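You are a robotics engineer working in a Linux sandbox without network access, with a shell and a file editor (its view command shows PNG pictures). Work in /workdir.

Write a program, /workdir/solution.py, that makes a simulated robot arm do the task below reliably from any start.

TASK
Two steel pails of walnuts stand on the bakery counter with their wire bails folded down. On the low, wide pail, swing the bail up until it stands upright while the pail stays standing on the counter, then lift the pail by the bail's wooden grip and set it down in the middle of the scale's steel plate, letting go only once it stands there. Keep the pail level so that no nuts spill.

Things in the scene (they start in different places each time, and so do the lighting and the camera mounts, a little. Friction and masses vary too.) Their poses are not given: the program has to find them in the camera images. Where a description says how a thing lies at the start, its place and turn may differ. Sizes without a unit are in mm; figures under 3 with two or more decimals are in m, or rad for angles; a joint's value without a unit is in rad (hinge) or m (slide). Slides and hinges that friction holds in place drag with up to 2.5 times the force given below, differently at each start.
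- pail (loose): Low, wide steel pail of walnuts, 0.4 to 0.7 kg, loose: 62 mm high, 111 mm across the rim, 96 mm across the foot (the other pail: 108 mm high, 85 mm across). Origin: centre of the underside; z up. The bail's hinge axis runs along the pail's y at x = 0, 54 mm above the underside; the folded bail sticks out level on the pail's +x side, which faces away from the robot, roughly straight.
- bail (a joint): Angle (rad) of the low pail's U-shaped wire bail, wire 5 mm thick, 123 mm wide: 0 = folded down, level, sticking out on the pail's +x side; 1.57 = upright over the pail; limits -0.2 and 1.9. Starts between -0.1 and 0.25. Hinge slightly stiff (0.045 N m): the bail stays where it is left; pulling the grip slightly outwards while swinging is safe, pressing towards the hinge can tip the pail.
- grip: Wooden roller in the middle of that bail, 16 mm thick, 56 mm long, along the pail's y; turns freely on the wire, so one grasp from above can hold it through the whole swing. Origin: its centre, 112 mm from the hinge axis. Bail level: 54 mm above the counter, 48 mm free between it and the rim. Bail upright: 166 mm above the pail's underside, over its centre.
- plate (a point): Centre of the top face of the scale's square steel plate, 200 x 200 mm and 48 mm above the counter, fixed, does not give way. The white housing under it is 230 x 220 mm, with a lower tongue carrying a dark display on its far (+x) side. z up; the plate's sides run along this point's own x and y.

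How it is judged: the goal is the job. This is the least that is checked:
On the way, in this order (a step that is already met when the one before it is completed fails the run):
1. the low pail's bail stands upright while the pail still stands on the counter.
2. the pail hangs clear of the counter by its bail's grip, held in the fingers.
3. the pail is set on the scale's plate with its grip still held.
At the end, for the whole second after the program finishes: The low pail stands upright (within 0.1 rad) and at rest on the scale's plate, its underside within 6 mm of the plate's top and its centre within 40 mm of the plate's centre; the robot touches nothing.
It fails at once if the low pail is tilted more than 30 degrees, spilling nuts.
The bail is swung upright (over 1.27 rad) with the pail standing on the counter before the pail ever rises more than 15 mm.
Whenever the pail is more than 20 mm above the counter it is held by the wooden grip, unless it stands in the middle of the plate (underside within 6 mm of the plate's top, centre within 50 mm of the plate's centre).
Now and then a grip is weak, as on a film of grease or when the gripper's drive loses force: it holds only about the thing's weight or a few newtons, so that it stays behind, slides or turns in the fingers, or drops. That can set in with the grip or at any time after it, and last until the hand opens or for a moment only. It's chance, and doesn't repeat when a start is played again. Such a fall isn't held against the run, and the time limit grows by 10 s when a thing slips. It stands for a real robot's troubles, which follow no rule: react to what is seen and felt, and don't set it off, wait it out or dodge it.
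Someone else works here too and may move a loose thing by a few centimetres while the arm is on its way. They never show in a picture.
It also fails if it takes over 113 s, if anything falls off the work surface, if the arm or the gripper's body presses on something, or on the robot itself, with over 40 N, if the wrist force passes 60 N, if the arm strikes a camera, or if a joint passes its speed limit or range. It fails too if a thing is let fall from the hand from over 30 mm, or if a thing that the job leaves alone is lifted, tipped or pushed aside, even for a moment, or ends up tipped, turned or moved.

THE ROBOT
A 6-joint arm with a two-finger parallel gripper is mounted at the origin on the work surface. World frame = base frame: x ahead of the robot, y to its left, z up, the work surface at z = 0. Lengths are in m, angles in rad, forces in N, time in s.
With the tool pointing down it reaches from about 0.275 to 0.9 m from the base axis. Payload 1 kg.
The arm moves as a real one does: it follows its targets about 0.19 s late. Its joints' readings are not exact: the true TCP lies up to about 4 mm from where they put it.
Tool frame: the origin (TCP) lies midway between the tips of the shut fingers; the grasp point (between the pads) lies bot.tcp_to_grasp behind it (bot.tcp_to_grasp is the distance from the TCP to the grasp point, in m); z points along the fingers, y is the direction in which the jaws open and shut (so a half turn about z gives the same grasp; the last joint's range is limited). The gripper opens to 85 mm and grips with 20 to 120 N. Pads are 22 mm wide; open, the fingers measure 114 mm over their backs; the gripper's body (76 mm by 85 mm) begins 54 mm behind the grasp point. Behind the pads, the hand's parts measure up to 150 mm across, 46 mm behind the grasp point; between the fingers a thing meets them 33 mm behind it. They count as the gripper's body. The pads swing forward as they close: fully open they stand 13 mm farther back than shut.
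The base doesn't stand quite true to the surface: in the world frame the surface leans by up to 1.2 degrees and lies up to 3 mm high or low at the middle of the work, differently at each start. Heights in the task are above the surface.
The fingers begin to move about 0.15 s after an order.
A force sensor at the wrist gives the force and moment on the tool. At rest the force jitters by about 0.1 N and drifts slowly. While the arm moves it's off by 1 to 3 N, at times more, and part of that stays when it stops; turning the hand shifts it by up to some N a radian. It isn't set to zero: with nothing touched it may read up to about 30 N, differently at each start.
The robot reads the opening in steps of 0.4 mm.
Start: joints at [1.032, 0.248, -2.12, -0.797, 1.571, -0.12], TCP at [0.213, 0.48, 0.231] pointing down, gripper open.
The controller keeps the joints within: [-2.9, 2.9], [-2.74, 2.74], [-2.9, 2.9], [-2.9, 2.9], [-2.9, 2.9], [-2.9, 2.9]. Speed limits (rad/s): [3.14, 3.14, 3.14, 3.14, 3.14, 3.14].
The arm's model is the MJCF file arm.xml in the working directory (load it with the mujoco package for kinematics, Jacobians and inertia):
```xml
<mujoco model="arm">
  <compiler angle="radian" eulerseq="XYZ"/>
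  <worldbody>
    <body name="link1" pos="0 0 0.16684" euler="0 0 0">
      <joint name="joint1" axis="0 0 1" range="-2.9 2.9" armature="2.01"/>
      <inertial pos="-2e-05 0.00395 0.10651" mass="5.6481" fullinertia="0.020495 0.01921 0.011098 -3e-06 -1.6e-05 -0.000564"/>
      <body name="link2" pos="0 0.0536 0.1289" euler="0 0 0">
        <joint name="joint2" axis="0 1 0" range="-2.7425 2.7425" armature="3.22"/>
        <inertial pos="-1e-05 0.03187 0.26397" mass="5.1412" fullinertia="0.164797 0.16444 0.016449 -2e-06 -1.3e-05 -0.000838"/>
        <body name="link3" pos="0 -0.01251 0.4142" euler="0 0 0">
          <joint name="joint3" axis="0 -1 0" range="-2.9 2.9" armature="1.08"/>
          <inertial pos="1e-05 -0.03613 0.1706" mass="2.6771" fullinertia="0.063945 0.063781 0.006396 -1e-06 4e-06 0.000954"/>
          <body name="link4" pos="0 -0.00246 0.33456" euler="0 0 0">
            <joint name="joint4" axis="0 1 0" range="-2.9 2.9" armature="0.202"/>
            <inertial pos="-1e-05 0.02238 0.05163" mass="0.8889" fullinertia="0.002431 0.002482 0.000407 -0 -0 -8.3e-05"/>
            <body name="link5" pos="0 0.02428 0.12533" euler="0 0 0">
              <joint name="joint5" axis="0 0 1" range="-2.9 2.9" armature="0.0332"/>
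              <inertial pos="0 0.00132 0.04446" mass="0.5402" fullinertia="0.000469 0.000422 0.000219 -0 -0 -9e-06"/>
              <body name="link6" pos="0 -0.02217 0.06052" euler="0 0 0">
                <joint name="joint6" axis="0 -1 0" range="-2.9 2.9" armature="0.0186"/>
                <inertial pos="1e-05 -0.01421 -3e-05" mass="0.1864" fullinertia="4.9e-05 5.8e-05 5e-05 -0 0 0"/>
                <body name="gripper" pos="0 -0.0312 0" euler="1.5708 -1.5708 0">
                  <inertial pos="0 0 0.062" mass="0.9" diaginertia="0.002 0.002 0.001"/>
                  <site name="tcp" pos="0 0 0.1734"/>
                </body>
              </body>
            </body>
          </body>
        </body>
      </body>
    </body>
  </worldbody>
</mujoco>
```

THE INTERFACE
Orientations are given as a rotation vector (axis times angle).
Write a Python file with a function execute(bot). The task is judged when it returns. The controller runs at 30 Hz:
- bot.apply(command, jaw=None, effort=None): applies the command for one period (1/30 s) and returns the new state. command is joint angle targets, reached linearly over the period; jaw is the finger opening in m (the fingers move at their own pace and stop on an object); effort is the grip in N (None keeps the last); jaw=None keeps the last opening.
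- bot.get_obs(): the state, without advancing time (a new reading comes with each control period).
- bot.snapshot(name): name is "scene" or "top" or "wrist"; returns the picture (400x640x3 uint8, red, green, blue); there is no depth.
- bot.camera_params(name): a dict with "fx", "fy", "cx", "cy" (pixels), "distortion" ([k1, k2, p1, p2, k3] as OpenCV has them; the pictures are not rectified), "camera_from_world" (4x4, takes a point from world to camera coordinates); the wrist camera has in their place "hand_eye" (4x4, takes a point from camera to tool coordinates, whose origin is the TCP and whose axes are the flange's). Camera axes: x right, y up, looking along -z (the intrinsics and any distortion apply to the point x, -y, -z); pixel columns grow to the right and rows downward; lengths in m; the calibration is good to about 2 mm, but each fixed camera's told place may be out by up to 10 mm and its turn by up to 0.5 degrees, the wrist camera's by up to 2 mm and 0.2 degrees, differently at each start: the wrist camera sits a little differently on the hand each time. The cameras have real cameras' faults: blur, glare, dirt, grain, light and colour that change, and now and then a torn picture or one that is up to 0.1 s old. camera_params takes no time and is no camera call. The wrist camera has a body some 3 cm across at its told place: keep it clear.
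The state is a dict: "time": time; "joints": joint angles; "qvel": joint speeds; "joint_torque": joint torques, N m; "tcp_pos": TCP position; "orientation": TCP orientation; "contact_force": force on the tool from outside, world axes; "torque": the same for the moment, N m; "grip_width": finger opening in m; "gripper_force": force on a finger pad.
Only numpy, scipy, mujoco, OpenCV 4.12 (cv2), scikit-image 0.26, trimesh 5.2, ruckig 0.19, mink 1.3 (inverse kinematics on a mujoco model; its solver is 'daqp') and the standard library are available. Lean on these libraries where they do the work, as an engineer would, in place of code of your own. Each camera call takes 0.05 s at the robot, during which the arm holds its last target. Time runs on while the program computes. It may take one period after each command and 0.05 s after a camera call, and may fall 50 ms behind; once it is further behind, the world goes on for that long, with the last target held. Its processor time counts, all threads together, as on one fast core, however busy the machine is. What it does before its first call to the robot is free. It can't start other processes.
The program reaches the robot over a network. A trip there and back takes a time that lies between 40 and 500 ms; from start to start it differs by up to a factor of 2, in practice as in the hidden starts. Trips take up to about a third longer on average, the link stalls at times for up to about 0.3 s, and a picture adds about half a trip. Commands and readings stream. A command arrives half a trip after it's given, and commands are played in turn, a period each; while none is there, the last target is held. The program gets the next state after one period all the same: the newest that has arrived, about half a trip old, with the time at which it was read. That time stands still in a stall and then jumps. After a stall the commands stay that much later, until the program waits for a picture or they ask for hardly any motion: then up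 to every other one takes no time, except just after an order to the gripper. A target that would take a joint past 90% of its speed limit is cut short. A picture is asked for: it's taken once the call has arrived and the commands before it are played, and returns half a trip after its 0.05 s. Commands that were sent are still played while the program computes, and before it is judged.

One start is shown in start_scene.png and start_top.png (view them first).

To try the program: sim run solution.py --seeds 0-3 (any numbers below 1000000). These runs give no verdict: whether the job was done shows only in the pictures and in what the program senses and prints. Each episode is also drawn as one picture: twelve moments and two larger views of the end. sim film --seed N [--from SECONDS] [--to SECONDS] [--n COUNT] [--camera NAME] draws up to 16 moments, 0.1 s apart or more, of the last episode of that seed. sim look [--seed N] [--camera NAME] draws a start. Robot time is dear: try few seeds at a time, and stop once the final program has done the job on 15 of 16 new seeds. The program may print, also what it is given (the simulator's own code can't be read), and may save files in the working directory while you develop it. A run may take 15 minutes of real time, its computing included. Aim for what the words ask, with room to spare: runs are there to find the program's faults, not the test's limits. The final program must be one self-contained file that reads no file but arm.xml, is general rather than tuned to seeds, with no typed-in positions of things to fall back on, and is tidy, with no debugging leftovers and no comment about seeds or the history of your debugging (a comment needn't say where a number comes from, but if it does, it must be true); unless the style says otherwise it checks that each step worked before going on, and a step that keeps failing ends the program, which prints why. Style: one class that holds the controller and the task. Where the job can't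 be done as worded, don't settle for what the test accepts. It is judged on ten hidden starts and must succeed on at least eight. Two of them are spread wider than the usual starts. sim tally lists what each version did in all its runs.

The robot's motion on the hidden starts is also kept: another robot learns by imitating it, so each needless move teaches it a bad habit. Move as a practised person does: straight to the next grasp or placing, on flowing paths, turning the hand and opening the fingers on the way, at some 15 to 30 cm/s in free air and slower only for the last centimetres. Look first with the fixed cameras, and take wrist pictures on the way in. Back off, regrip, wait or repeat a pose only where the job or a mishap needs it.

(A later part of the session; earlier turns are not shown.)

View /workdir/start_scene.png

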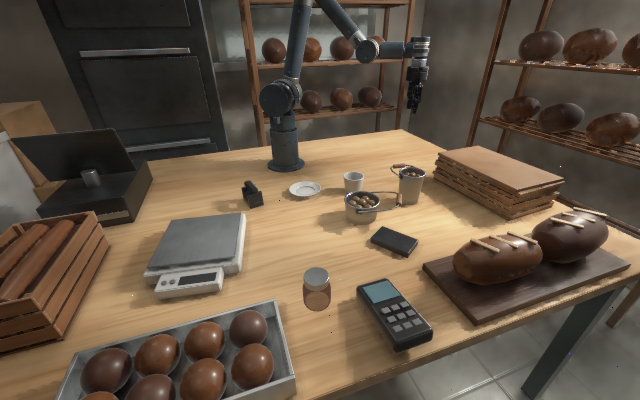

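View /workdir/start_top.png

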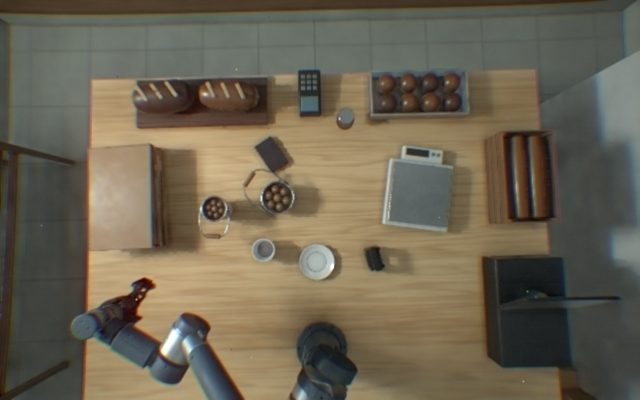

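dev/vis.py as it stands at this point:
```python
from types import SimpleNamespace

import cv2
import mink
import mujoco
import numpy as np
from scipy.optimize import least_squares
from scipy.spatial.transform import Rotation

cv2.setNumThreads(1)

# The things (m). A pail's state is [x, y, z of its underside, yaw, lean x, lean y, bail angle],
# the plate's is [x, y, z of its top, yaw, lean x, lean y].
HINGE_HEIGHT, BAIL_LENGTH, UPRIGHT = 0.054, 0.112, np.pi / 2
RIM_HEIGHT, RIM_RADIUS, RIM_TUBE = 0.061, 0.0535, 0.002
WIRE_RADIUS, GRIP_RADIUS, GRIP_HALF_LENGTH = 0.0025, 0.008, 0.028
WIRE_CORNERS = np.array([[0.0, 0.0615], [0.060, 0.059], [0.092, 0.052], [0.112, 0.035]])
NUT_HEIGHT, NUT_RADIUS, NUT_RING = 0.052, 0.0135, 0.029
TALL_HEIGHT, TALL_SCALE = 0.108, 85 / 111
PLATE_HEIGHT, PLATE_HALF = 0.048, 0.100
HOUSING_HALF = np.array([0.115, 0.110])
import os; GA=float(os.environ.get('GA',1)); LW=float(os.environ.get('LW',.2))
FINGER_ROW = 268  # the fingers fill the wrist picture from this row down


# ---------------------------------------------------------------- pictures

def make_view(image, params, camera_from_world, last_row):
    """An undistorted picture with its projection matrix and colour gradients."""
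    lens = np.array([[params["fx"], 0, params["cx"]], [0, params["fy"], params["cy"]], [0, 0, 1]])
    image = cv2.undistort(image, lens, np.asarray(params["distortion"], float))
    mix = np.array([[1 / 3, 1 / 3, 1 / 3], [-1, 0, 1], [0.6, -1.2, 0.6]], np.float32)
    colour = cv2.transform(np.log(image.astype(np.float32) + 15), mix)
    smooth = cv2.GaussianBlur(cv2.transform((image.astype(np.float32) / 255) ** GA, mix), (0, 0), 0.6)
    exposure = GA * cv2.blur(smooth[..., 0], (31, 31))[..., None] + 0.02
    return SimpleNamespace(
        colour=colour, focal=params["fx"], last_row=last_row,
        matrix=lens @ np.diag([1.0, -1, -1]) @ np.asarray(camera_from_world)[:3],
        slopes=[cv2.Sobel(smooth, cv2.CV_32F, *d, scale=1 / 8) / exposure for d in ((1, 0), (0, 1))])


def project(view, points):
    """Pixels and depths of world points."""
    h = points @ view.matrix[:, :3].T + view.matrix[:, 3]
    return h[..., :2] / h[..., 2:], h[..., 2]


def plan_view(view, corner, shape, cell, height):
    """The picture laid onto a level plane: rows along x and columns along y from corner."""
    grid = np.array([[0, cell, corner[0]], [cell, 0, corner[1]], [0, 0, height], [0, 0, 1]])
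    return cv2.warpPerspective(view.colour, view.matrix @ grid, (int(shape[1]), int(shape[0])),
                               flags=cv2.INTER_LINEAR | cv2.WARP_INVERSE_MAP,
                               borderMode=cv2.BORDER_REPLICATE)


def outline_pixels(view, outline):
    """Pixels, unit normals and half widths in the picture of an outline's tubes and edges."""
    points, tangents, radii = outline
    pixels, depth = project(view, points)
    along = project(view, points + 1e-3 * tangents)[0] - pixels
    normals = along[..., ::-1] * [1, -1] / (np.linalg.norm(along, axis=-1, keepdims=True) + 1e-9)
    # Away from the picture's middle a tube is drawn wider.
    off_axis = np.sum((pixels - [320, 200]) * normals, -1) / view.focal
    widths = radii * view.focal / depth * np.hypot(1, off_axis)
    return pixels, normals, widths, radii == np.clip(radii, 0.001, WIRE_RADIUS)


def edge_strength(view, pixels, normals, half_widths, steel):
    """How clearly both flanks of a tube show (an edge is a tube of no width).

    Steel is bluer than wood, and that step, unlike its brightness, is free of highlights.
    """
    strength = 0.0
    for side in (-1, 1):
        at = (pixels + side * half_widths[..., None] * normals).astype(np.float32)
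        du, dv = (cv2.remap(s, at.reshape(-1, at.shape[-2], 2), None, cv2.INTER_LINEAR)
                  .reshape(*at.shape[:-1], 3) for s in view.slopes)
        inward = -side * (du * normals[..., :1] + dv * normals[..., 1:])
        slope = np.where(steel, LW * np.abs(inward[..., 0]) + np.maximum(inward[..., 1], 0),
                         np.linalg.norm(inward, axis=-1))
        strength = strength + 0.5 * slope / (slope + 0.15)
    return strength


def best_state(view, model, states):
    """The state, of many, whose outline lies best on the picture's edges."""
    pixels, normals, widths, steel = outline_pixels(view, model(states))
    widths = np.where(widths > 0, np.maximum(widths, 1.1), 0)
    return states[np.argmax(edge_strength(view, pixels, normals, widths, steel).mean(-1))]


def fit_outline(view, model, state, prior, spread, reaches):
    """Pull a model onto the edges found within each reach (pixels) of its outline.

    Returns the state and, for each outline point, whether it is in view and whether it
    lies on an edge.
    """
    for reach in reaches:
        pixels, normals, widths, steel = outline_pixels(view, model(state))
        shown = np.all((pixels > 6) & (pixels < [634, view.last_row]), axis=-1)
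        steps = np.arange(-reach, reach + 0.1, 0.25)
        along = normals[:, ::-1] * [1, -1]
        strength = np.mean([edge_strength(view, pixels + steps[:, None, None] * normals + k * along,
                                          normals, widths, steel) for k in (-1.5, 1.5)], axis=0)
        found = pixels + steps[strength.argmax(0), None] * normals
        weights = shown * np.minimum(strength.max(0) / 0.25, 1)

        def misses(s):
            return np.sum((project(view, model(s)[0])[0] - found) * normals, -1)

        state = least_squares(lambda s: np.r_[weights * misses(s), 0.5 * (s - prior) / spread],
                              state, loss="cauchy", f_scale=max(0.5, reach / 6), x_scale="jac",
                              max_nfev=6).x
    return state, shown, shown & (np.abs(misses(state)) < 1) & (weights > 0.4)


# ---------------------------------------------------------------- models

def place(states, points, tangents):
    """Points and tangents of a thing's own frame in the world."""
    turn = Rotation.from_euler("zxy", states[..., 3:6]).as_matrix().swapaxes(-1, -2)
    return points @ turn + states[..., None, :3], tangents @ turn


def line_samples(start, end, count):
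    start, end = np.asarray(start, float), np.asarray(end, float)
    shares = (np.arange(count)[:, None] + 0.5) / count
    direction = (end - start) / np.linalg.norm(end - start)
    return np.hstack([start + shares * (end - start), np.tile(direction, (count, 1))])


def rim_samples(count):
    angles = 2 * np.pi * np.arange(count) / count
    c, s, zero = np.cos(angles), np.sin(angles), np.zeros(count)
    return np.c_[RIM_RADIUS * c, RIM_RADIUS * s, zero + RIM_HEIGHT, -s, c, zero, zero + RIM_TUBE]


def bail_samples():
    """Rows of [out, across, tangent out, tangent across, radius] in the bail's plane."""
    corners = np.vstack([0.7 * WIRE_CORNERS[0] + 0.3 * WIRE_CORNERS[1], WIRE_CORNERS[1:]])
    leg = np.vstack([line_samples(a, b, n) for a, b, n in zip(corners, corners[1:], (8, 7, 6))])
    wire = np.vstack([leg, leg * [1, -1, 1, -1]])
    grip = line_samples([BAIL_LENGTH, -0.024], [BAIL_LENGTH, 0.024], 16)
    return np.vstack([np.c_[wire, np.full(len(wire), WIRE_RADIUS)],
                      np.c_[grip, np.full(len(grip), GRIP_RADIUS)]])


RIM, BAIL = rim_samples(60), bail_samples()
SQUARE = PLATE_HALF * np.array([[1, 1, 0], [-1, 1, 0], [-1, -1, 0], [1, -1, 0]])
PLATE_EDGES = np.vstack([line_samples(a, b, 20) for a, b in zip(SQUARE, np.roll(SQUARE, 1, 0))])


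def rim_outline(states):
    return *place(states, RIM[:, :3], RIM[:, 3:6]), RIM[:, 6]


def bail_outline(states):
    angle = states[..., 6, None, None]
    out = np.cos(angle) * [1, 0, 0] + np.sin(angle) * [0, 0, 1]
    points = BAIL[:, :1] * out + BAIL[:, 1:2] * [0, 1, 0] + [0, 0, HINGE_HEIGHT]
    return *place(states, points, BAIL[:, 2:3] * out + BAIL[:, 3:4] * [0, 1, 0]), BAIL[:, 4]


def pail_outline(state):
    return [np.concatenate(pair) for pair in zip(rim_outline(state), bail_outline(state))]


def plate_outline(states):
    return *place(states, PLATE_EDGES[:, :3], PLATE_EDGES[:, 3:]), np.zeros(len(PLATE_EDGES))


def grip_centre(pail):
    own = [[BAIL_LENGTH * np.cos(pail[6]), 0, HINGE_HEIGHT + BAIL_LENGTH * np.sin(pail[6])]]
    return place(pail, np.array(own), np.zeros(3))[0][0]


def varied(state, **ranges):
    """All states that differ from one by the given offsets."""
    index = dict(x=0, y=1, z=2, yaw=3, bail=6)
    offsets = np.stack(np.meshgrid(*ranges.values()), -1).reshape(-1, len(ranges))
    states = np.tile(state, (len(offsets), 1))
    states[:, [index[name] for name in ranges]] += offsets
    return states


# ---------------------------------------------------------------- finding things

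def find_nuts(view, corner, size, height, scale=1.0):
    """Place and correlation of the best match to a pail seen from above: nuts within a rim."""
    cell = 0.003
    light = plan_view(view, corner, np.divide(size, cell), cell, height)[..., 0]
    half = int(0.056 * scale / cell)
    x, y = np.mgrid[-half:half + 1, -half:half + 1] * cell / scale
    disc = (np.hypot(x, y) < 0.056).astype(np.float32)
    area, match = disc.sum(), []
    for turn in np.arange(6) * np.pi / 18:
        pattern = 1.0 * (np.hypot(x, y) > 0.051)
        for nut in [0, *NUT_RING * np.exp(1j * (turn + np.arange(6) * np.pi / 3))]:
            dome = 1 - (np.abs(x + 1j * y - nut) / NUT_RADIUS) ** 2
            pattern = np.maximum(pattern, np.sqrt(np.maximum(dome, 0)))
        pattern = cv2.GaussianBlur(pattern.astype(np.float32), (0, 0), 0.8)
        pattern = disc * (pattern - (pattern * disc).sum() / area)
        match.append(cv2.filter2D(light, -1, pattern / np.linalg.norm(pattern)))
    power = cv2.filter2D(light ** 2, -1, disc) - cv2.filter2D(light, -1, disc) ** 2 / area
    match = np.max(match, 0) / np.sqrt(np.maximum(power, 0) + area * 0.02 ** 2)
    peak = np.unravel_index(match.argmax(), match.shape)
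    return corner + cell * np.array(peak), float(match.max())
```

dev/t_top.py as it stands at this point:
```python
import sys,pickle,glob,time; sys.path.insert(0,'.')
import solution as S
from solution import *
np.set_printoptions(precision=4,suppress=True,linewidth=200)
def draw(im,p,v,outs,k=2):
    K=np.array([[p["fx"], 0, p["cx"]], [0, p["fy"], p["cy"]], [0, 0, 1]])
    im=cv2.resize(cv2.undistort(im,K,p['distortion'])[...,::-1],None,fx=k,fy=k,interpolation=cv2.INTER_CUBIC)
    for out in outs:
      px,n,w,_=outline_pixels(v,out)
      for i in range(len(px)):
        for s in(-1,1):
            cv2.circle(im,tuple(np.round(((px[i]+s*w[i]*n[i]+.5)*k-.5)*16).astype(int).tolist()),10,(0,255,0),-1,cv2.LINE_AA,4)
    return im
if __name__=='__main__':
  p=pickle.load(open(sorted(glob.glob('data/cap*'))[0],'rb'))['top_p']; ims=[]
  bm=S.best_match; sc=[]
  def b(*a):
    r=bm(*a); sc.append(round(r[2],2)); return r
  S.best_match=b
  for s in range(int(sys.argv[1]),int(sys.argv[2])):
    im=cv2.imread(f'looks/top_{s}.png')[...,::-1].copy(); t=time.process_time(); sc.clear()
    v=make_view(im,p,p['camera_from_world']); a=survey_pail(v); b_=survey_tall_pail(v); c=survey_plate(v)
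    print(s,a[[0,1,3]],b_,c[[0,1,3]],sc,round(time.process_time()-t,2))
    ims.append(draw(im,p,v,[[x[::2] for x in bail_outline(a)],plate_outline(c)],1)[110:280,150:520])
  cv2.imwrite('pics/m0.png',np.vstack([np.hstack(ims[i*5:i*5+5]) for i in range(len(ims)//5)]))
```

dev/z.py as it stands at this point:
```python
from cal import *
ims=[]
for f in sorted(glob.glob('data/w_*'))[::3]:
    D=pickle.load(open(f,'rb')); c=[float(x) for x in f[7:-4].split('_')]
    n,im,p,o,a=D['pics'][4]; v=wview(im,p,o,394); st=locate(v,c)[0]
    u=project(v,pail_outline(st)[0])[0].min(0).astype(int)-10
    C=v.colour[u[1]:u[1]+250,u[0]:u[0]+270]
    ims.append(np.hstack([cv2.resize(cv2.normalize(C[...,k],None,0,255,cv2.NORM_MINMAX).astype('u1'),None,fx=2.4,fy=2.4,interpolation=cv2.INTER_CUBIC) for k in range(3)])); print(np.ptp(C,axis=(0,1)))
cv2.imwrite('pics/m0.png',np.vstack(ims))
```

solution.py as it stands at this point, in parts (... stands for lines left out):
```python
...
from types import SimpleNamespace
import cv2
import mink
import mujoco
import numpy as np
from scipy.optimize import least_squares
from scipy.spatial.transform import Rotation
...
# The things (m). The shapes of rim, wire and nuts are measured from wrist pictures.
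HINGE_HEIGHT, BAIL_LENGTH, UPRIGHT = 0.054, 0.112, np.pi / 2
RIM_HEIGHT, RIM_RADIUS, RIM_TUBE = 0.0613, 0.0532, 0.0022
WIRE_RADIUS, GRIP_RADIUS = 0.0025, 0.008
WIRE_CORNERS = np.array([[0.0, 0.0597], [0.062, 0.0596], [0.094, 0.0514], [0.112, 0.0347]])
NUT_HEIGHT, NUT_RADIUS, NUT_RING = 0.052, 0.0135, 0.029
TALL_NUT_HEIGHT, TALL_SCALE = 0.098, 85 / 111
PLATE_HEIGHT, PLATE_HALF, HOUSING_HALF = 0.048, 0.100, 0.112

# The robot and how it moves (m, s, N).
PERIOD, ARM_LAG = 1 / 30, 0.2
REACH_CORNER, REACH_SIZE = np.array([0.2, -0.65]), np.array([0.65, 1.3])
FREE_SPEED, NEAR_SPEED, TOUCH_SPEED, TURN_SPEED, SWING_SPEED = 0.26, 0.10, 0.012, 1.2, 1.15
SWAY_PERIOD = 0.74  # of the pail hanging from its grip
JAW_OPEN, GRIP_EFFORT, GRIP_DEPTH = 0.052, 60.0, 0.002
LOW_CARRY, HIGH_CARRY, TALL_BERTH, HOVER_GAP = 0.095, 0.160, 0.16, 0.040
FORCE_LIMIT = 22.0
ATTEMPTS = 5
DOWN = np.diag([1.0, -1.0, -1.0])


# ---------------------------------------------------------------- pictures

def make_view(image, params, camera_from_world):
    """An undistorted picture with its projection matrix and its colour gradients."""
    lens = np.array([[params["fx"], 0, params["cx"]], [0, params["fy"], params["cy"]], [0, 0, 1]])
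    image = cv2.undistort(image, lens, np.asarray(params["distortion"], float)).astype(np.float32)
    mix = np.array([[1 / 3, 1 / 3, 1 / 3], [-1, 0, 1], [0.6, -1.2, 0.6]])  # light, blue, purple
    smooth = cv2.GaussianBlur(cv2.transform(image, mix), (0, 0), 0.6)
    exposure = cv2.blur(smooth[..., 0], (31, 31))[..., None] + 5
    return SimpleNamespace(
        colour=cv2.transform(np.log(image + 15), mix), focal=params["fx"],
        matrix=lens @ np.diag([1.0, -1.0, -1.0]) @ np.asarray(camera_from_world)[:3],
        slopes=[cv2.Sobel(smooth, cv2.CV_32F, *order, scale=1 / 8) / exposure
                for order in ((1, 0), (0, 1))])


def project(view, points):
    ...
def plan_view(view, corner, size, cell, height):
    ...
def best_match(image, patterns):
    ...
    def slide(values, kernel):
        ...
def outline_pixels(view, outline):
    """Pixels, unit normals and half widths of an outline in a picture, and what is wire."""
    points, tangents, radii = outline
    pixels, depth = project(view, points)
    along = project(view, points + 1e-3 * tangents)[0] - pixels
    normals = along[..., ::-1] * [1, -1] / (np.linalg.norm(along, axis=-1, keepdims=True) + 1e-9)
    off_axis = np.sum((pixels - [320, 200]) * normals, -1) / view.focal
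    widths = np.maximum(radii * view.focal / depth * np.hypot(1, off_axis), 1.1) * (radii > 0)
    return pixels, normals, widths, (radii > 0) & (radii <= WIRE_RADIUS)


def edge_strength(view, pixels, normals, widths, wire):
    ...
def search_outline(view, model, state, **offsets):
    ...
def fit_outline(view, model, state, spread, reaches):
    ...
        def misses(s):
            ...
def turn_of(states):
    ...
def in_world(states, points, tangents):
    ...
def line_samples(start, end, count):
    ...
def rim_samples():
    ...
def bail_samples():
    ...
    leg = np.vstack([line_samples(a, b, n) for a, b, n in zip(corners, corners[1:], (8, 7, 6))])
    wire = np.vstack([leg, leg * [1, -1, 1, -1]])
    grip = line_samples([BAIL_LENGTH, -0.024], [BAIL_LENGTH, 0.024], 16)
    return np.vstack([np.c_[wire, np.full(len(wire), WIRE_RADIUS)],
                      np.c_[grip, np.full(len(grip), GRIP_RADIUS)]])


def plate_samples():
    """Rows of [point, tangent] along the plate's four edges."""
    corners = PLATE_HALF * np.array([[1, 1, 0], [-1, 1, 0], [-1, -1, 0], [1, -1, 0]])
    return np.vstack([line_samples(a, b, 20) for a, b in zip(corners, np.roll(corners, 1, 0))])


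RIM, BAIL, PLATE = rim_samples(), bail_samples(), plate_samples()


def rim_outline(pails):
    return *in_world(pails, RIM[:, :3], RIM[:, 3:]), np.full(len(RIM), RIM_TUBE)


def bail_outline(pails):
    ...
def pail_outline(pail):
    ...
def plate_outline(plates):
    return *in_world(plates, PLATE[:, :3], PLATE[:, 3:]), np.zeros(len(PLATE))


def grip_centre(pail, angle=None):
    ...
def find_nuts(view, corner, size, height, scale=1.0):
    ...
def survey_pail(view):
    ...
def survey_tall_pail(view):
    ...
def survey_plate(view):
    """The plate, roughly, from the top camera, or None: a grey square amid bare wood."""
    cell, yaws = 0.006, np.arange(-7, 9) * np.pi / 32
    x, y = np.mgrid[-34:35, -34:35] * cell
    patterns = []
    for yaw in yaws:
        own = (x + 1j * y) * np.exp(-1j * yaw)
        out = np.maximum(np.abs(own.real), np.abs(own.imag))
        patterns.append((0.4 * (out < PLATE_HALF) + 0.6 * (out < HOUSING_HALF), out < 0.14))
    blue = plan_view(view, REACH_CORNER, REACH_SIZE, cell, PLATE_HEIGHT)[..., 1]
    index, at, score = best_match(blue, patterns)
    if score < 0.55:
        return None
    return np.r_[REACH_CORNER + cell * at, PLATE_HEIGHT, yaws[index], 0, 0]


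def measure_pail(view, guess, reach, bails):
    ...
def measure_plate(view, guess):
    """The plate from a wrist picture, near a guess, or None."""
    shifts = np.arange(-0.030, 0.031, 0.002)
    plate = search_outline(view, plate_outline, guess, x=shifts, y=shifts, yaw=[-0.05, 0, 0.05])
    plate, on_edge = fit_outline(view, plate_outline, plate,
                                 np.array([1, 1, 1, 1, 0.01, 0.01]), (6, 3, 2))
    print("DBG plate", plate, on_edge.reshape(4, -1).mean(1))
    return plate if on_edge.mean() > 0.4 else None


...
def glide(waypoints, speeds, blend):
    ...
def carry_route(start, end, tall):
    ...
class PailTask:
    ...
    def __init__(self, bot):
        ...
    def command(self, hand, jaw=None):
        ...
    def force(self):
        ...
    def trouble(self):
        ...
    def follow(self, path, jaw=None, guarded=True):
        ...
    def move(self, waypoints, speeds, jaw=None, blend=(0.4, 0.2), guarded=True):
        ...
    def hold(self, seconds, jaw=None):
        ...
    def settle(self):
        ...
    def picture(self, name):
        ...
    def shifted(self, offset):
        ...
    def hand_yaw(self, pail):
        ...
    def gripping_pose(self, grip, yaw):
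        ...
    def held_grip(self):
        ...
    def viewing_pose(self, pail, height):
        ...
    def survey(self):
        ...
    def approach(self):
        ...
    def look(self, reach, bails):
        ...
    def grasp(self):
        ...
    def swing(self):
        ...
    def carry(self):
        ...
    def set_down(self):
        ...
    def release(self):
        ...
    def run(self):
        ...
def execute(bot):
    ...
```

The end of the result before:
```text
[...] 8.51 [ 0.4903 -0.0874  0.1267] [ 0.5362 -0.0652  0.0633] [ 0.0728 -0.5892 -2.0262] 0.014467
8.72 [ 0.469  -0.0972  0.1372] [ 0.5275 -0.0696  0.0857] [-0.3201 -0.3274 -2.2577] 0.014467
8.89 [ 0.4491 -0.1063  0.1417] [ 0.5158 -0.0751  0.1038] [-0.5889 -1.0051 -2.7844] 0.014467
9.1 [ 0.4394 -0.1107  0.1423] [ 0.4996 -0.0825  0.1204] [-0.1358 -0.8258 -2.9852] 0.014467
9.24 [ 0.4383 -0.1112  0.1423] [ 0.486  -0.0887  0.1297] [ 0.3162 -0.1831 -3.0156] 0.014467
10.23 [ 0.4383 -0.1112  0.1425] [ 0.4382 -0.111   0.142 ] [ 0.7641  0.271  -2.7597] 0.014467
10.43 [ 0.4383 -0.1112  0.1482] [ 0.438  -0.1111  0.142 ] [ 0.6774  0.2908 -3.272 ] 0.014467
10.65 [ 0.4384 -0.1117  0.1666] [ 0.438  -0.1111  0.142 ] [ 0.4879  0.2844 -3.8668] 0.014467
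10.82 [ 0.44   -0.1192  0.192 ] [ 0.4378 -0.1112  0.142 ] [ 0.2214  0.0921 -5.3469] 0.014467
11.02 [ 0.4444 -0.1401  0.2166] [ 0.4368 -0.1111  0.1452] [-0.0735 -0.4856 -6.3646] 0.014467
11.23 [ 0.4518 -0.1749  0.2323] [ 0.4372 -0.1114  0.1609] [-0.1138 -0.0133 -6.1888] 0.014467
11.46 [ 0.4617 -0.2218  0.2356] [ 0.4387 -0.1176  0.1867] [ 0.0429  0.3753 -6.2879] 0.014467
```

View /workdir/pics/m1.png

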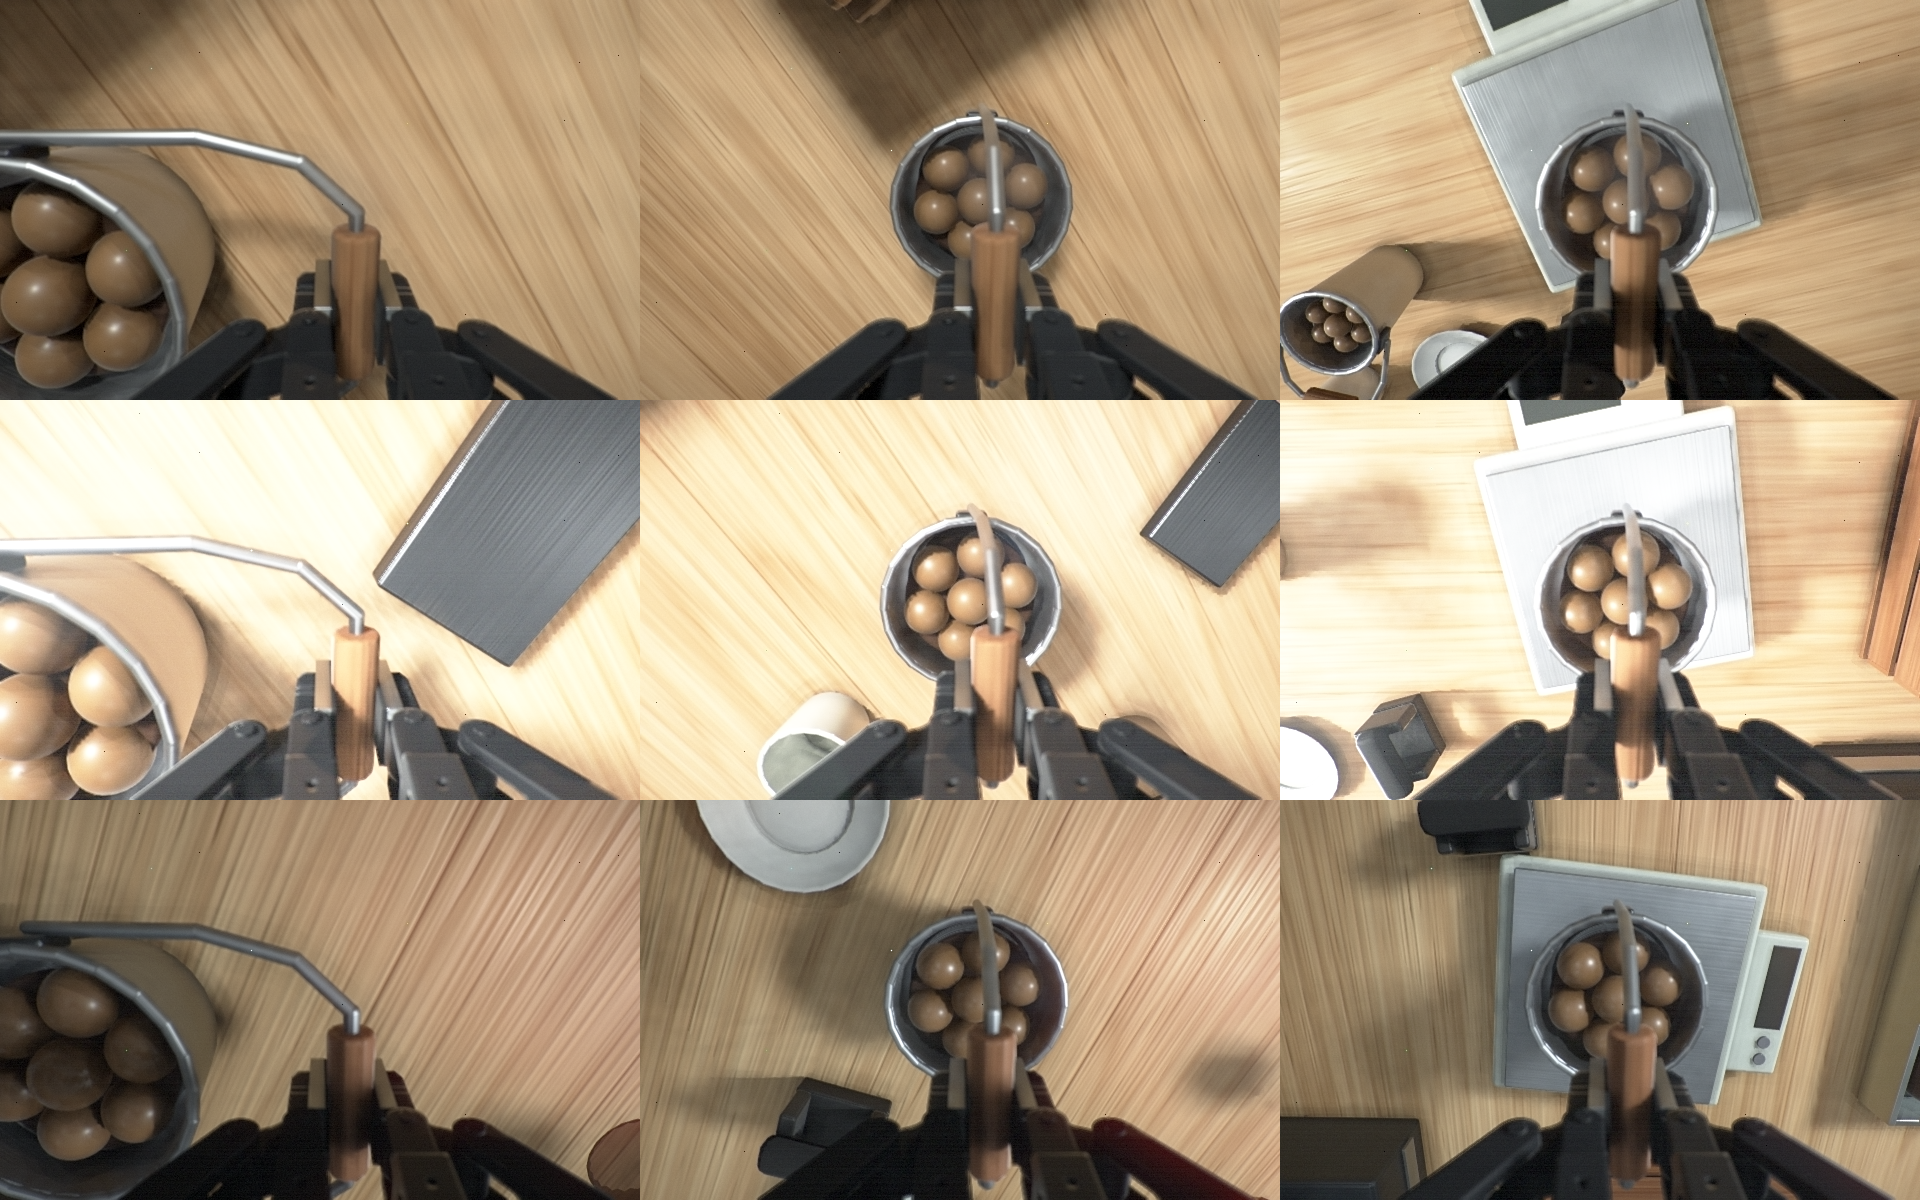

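```bash
cd /workdir; cat > dev/t_w.py <<'E'
import sys; sys.path.insert(0,'dev')
from t_top import *
def wv(P):
    n,im,p,o=P[:4]; T=np.eye(4); T[:3,:3]=Rotation.from_rotvec(o['orientation']).as_matrix(); T[:3,3]=o['tcp_pos']
    return make_view(im,p,np.linalg.inv(T@p['hand_eye']))
def held(v,o,lean=.005):
    yaw=Rotation.from_matrix(Rotation.from_rotvec(o['orientation']).as_matrix()@DOWN).as_euler('zxy')[0]
    g=np.r_[o['tcp_pos']+[0,0,.0207-.166],yaw-np.pi/2,0,0,UPRIGHT]; sh=np.arange(-.016,.0161,.002)
    st=search_outline(v,rim_outline,g,x=sh,y=sh,z=np.arange(-.02,.009,.004))
    st,e=fit_outline(v,rim_outline,st,np.array([1,1,1,1,lean,lean,1]),(4,2,2)); print(' held',(st-g)[:3]*1e3,st[4:6],e.mean()); return st
if __name__=='__main__':
  ims=[]
  for f in sorted(glob.glob('data/r_*')):
    D=pickle.load(open(f,'rb')); P=D['pics']; print(f)
    v=make_view(P[0][1],P[0][2],P[0][2]['camera_from_world']); pl=survey_plate(v)
    held(wv(P[3]),P[3][3]); v=wv(P[4]); h=held(v,P[4][3]); pl=measure_plate(v,pl)
    ims.append(draw(P[4][1],P[4][2],v,[plate_outline(pl),rim_outline(h)],2)[:640,300:1000])
    v=wv(P[5]); measure_plate(v,pl); measure_pail(v,np.r_[pl[:3],h[3:]],.11,np.arange(-.2,1.91,.1))
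  cv2.imwrite('pics/m1.png',np.hstack(ims))
E
python dev/t_w.py;  python dev/t_top.py 0 40 | cut -c1-110
```

View /workdir/pics/m1.png

```text
data/r_0.50_-0.25.pkl
 held [ 3.007  -0.2488  2.3485] [-0.0002 -0.    ] 0.75
 held [-1.7107 -5.2839 -1.6482] [-0.0005  0.0009] 0.6
DBG plate [ 0.5003 -0.2457  0.0472  0.0773 -0.0029  0.0013] [0.85 1.   0.25 0.95]
DBG plate [ 0.5023 -0.2443  0.0478  0.0771 -0.0026  0.0008] [0.65 0.9  0.8  1.  ]
DBG pail [ 0.5017 -0.2485  0.0422 -1.7783  0.0005  0.0005  1.5949] 0.6483224630355835 0.8 0.3620689655172414
data/r_0.51_-0.34.pkl
 held [-1.964   2.9096  1.6679] [0.0009 0.0012] 0.7166666666666667
 held [-13.1771  -7.7421 -22.1757] [-0.0001 -0.    ] 0.26666666666666666
DBG plate [ 0.5091 -0.3422  0.0499  0.1768 -0.0024  0.0107] [0.95 0.15 0.5  0.95]
DBG plate [ 0.5071 -0.3348  0.0529  0.1785 -0.0037  0.0128] [0.95 1.   0.65 0.85]
DBG pail [ 0.5038 -0.3434  0.0296 -1.1935 -0.0009  0.002   1.7093] 0.6496995687484741 0.5333333333333333 0.5344827586206896
data/r_0.51_-0.39.pkl
 held [-1.153   2.8115  1.3608] [ 0.     -0.0008] 0.6833333333333333
 held [ 0.8992  2.139  -0.7965] [ 0.0002 -0.0007] 0.6166666666666667
DBG plate [ 0.5061 -0.3915  0.05   -0.0879 -0.0063  0.0005] [0.65 1.   0.7  0.3 ]
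DBG plate [ 0.5058 -0.3964  0.0529 -0.0888 -0.0105  0.0032] [0.9 1.  0.8 0.5]
DBG pail [ 0.5061 -0.3903  0.0416 -0.0524 -0.0007  0.0003  1.5025] 0.6393542885780334 0.8 0.43103448275862066
0 [ 0.499  0.257 -0.64 ] [0.53  0.046] [ 0.506  -0.314   0.1963] [0.73, 0.6, 0.88] 0.2
1 [ 0.432 -0.097  0.44 ] [0.476 0.358] [ 0.494  -0.374  -0.0982] [0.79, 0.55, 0.85] 0.19
2 [ 0.479  0.383 -0.55 ] [0.47  0.013] [ 0.506  -0.254  -0.0982] [0.85, 0.66, 0.89] 0.19
3 [ 0.496 -0.088  0.17 ] [0.476 0.274] [ 0.494  -0.302  -0.0982] [0.79, 0.63, 0.89] 0.2
4 [ 0.495  0.221 -0.46 ] [ 0.485 -0.041] [ 0.542  -0.368  -0.0982] [0.78, 0.56, 0.9] 0.2
5 [ 0.419  0.345 -0.1  ] [0.44  0.073] [ 0.572 -0.206  0.   ] [0.73, 0.68, 0.9] 0.19
6 [ 0.565  0.275 -0.46 ] [ 0.536 -0.002] [ 0.518  -0.248  -0.2945] [0.77, 0.59, 0.89] 0.19
7 [ 0.451  0.11  -0.13 ] [0.521 0.328] [ 0.482  -0.26   -0.1963] [0.84, 0.67, 0.88] 0.2
8 [0.371 0.332 0.26 ] [ 0.506 -0.02 ] [ 0.536  -0.362  -0.1963] [0.84, 0.59, 0.92] 0.19
9 [0.528 0.005 0.83 ] [0.425 0.283] [ 0.554  -0.32    0.0982] [0.79, 0.59, 0.89] 0.2
10 [ 0.498  0.209 -0.61 ] [ 0.464 -0.011] [ 0.542 -0.266  0.   ] [0.84, 0.64, 0.91] 0.2
11 [ 0.359  0.383 -0.58 ] [0.434 0.022] [ 0.494  -0.242   0.0982] [0.57, 0.52, 0.88] 0.19
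12 [ 0.437  0.236 -0.64 ] [0.488 0.061] [ 0.566  -0.272  -0.1963] [0.75, 0.54, 0.89] 0.19
13 [ 0.516  0.25  -0.31 ] [0.455 0.076] [ 0.476 -0.422  0.   ] [0.75, 0.59, 0.87] 0.19
14 [0.575 0.083 0.23 ] [0.488 0.28 ] [ 0.434 -0.362  0.   ] [0.84, 0.65, 0.87] 0.19
15 [ 0.467  0.312 -0.7  ] [ 0.443 -0.026] [ 0.512 -0.416  0.   ] [0.76, 0.59, 0.88] 0.19
16 [0.559 0.05  0.14 ] [0.431 0.253] [ 0.554  -0.314  -0.1963] [0.75, 0.59, 0.89] 0.19
17 [ 0.542  0.251 -0.1  ] [ 0.401 -0.044] [ 0.32   -0.386  -0.2945] [0.8, 0.73, 0.87] 0.19
18 [ 0.453  0.069 -0.73 ] [0.509 0.328] [ 0.506  -0.29    0.1963] [0.76, 0.58, 0.91] 0.19
19 [ 0.532  0.035 -0.88 ] [0.455 0.346] [ 0.53   -0.38   -0.0982] [0.79, 0.63, 0.88] 0.19
20 [ 0.522 -0.072 -0.1  ] [0.464 0.301] [ 0.482  -0.254  -0.0982] [0.7, 0.6, 0.87] 0.19
21 [ 0.526  0.293 -1.09 ] [0.473 0.076] [ 0.434  -0.218   0.1963] [0.88, 0.76, 0.87] 0.19
22 [ 0.502 -0.072  0.32 ] [0.461 0.289] [ 0.554 -0.278  0.   ] [0.61, 0.54, 0.89] 0.19
23 [ 0.566  0.293 -0.46 ] [0.503 0.073] [ 0.416  -0.206  -0.2945] [0.78, 0.61, 0.9] 0.19
24 [ 0.459 -0.074  0.14 ] [0.464 0.316] [ 0.416  -0.41    0.1963] [0.77, 0.61, 0.86] 0.19
25 [ 0.426  0.215 -0.16 ] [ 0.47  -0.011] [ 0.59   -0.398  -0.0982] [0.76, 0.58, 0.89] 0.19
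26 [0.507 0.272 0.02 ] [0.461 0.031] [ 0.404  -0.368   0.1963] [0.84, 0.68, 0.87] 0.19
27 [ 0.478  0.055 -0.64 ] [0.476 0.289] [ 0.512  -0.266   0.0982] [0.77, 0.57, 0.91] 0.19
28 [ 0.415  0.395 -0.19 ] [ 0.41 -0.02] [ 0.434  -0.332   0.0982] [0.75, 0.55, 0.88] 0.19
29 [0.434 0.017 0.02 ] [0.485 0.307] [ 0.572 -0.284  0.   ] [0.78, 0.57, 0.89] 0.19
30 [0.336 0.422 0.11 ] [0.467 0.043] [ 0.536  -0.38    0.1963] [0.73, 0.62, 0.87] 0.19
31 [ 0.453 -0.007 -0.19 ] [0.446 0.34 ] [ 0.512  -0.284  -0.2945] [0.73, 0.63, 0.87] 0.19
32 [ 0.376  0.392 -0.25 ] [0.458 0.031] [ 0.446  -0.248  -0.0982] [0.8, 0.72, 0.88] 0.19
33 [ 0.575  0.044 -0.22 ] [0.458 0.295] [ 0.554  -0.29   -0.2945] [0.81, 0.71, 0.85] 0.19
34 [0.431 0.453 1.16 ] [0.476 0.025] [ 0.5    -0.272   0.0982] [0.79, 0.6, 0.89] 0.19
35 [ 0.506 -0.118  0.56 ] [0.431 0.34 ] [ 0.554  -0.392   0.1963] [0.8, 0.68, 0.87] 0.19
36 [ 0.413  0.305 -0.4  ] [0.503 0.07 ] [ 0.368 -0.362  0.   ] [0.8, 0.72, 0.87] 0.19
37 [0.352 0.215 0.08 ] [ 0.461 -0.026] [ 0.458  -0.368  -0.0982] [0.76, 0.61, 0.9] 0.19
38 [0.498 0.365 0.08 ] [ 0.527 -0.065] [ 0.464  -0.422   0.0982] [0.82, 0.59, 0.88] 0.19
39 [ 0.531 -0.02  -0.04 ] [0.464 0.295] [ 0.554  -0.272  -0.1963] [0.65, 0.55, 0.87] 0.18
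```

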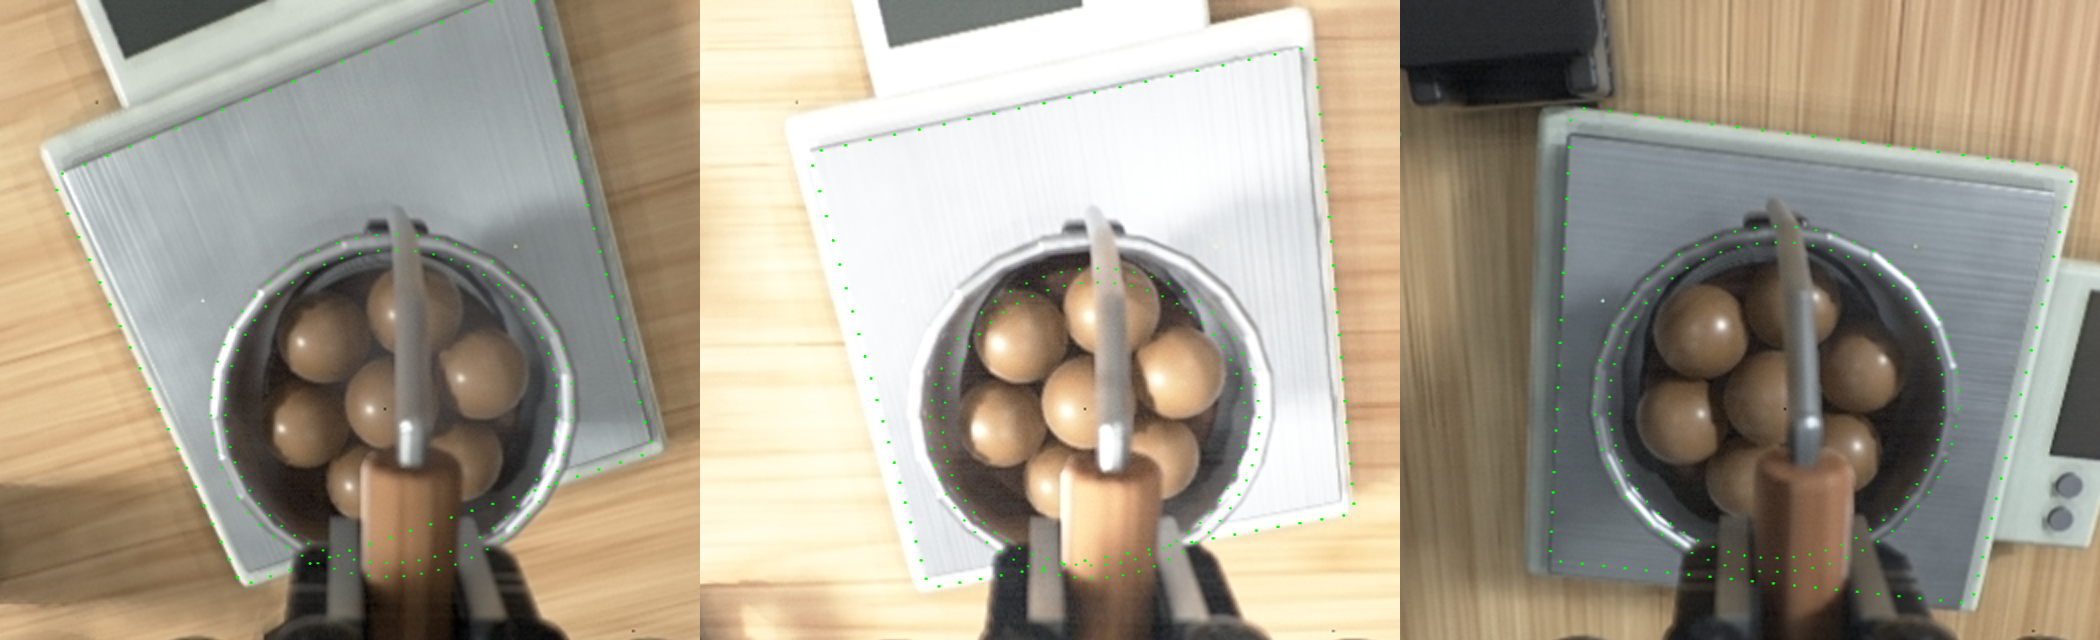

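```bash
cd /workdir; python - <<'E'
s=open('solution.py').read()
s=s.replace("PLATE_HEIGHT, PLATE_HALF, HOUSING_HALF = 0.048, 0.100, 0.112","PLATE_HEIGHT, PLATE_HALF = 0.048, 0.100\nHOUSING_CORNER = np.array([0.115, 0.110, -0.010])  # of its top, from the plate's centre")
s=s.replace("(out < HOUSING_HALF)","(out < HOUSING_CORNER[:2].mean())")
a=s.index("def plate_samples"); b=s.index("RIM, BAIL, PLATE =")
s=s[:a]+'''def scale_samples():
    """Rows of [point, tangent] along the four edges of the plate and of its housing."""
    signs = np.array([[1, 1, 1], [-1, 1, 1], [-1, -1, 1], [1, -1, 1]])
    return np.vstack([line_samples(a, b, 16)
                      for corners in (signs * [PLATE_HALF, PLATE_HALF, 0], signs * HOUSING_CORNER)
                      for a, b in zip(corners, np.roll(corners, 1, 0))])


'''+s[b:]
s=s.replace("RIM, BAIL, PLATE = rim_samples(), bail_samples(), plate_samples()","RIM, BAIL, SCALE = rim_samples(), bail_samples(), scale_samples()").replace("PLATE[:, :3], PLATE[:, 3:]), np.zeros(len(PLATE))","SCALE[:, :3], SCALE[:, 3:]), np.zeros(len(SCALE))").replace("reshape(4, -1)","reshape(8, -1)")
s=s.replace("def make_view(image, params, camera_from_world):","def make_view(image, params, camera_from_world, over_steel=False):").replace('focal=params["fx"],','focal=params["fx"], over_steel=over_steel,')
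s=s.replace("(radii > 0) & (radii <= WIRE_RADIUS)","(radii > 0) & (radii <= WIRE_RADIUS) & (not view.over_steel)")
open('solution.py','w').write(s)
s=open('dev/t_w.py').read().replace("def wv(P):","def wv(P,st=False):").replace("p['hand_eye']))","p['hand_eye']),st)").replace("wv(P[4])","wv(P[4],True)").replace("wv(P[5])","wv(P[5],True)")
open('dev/t_w.py','w').write(s)
E
cat > dev/cal3.py <<'E'
import sys; sys.path.insert(0,'dev')
from t_w import *
for hz in (-.006,-.010,-.014,-.018):
  S.HOUSING_CORNER[2]=hz; S.SCALE=scale_samples(); print(hz)
  for f in sorted(glob.glob('data/r_*')):
    P=pickle.load(open(f,'rb'))['pics']; pl=survey_plate(make_view(P[0][1],P[0][2],P[0][2]['camera_from_world']))
    for k in (4,5): measure_plate(wv(P[k],True),pl)
im=[cv2.resize(cv2.imread(f'looks/top_{s}.png')[140:260,140:300],None,fx=4,fy=4,interpolation=cv2.INTER_CUBIC) for s in (34,21)]
cv2.imwrite('pics/m0.png',np.hstack(im))
E
python dev/cal3.py; python dev/t_w.py | grep -v plate
```

View /workdir/pics/m1.png

View /workdir/pics/m0.png

```text
-0.006
DBG plate [ 0.5003 -0.2461  0.0459  0.0811  0.0163  0.004 ] [0.875  1.     0.3125 0.8125 0.1875 0.     0.3125 0.8125]
DBG plate [ 0.5003 -0.2452  0.0439  0.0794 -0.0089 -0.001 ] [1.     0.75   0.8125 1.     0.1875 0.1875 0.4375 0.875 ]
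DBG plate [ 0.5079 -0.3359  0.0511  0.177   0.0025  0.0062] [0.9375 1.     0.625  0.625  0.5    0.     0.25   0.    ]
DBG plate [ 0.5071 -0.3346  0.0523  0.1771 -0.0045  0.0082] [1.     1.     0.5    0.9375 0.625  0.     0.3125 0.0625]
DBG plate [ 0.5054 -0.4012  0.0485 -0.0886 -0.0003 -0.0104] [0.8125 0.6875 0.875  0.6875 0.125  0.875  0.9375 0.375 ]
DBG plate [ 0.5036 -0.4007  0.0422 -0.0913  0.0038 -0.0059] [0.8125 0.5625 0.625  0.25   0.1875 1.     0.875  0.125 ]
-0.01
DBG plate [ 0.5003 -0.2459  0.0467  0.0791 -0.0024 -0.0025] [0.875  1.     0.1875 0.9375 0.1875 0.625  0.4375 0.8125]
DBG plate [ 0.5007 -0.247   0.0391  0.0805 -0.0049 -0.004 ] [1.     0.0625 0.3125 1.     0.1875 0.875  0.6875 0.9375]
DBG plate [ 0.5079 -0.336   0.0511  0.1777  0.0077  0.0108] [0.9375 1.     0.6875 0.625  0.25   0.     0.3125 0.9375]
DBG plate [ 0.507  -0.3346  0.0522  0.1774 -0.008   0.0075] [1.     1.     0.5    0.9375 0.3125 0.     0.1875 0.9375]
DBG plate [ 0.4918 -0.4     0.0453 -0.0907 -0.0065  0.002 ] [0.     0.6875 0.9375 0.4375 0.9375 0.9375 0.5    0.0625]
DBG plate [ 0.5034 -0.4004  0.0432 -0.0909  0.0013  0.0018] [0.8125 0.875  0.75   0.3125 0.5625 1.     0.9375 0.375 ]
-0.014
DBG plate [ 0.5001 -0.2458  0.0484  0.0775 -0.0112  0.001 ] [0.875  1.     0.375  0.875  0.1875 0.25   0.5    0.8125]
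DBG plate [ 0.5005 -0.2465  0.0414  0.0804 -0.0012 -0.0041] [1.    0.125 0.5   1.    0.375 0.875 0.875 0.   ]
DBG plate [ 0.509  -0.3393  0.0424  0.18    0.0067 -0.0033] [0.9375 0.125  0.6875 0.75   0.0625 1.     0.625  0.9375]
DBG plate [ 0.5081 -0.3374  0.0431  0.1789  0.0041 -0.0043] [1.     0.1875 0.75   0.875  0.     1.     0.75   0.9375]
DBG plate [ 0.4921 -0.4     0.0475 -0.0895  0.0004 -0.0019] [0.     0.625  0.9375 0.625  0.9375 0.9375 0.4375 0.375 ]
DBG plate [ 0.5036 -0.4002  0.0441 -0.0897 -0.0028  0.0229] [0.75   0.875  0.875  0.3125 0.6875 1.     0.9375 0.5625]
-0.018
DBG plate [ 0.5006 -0.2478  0.0449  0.0772 -0.0141 -0.002 ] [0.8125 0.875  0.125  0.     0.5    1.     0.1875 0.8125]
DBG plate [ 0.5003 -0.2456  0.044   0.0793 -0.0086 -0.0017] [1.     0.8125 0.8125 1.     0.5625 0.875  0.8125 0.    ]
DBG plate [ 0.5086 -0.3384  0.0471  0.1776 -0.0102  0.001 ] [0.875  0.     0.125  0.3125 0.0625 1.     0.3125 0.9375]
DBG plate [ 0.5077 -0.3368  0.0486  0.1779 -0.0123 -0.0031] [1.     0.     0.125  0.25   0.125  1.     0.375  0.9375]
DBG plate [ 0.5029 -0.4007  0.0462 -0.09   -0.0087  0.0121] [1.     0.875  0.375  0.5625 1.     0.9375 0.9375 0.5625]
DBG plate [ 0.5032 -0.4001  0.0465 -0.0884 -0.0054  0.0193] [0.75   0.9375 0.375  0.625  1.     1.     0.9375 0.5625]
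data/r_0.50_-0.25.pkl
 held [ 3.007  -0.2488  2.3485] [-0.0002 -0.    ] 0.75
 held [-0.3991 -5.7282 -0.194 ] [0.0011 0.0008] 0.75
DBG pail [ 0.502  -0.2486  0.0434 -1.7696  0.0006  0.      1.5748] 0.6494886875152588 0.8166666666666667 0.603448275862069
data/r_0.51_-0.34.pkl
 held [-1.964   2.9096  1.6679] [0.0009 0.0012] 0.7166666666666667
 held [-1.1014 -7.5408 -7.278 ] [0.0003 0.0011] 0.5666666666666667
DBG pail [ 0.5079 -0.3409  0.0436 -2.2055 -0.0019 -0.0014  1.5914] 0.6654806137084961 0.65 0.4482758620689655
data/r_0.51_-0.39.pkl
 held [-1.153   2.8115  1.3608] [ 0.     -0.0008] 0.6833333333333333
 held [0.7283 2.1999 0.7733] [-0.     -0.0001] 0.6333333333333333
DBG pail [ 0.5075 -0.3924  0.04    0.0065  0.002   0.0013  1.5129] 0.6213468909263611 0.5666666666666667 0.603448275862069
```

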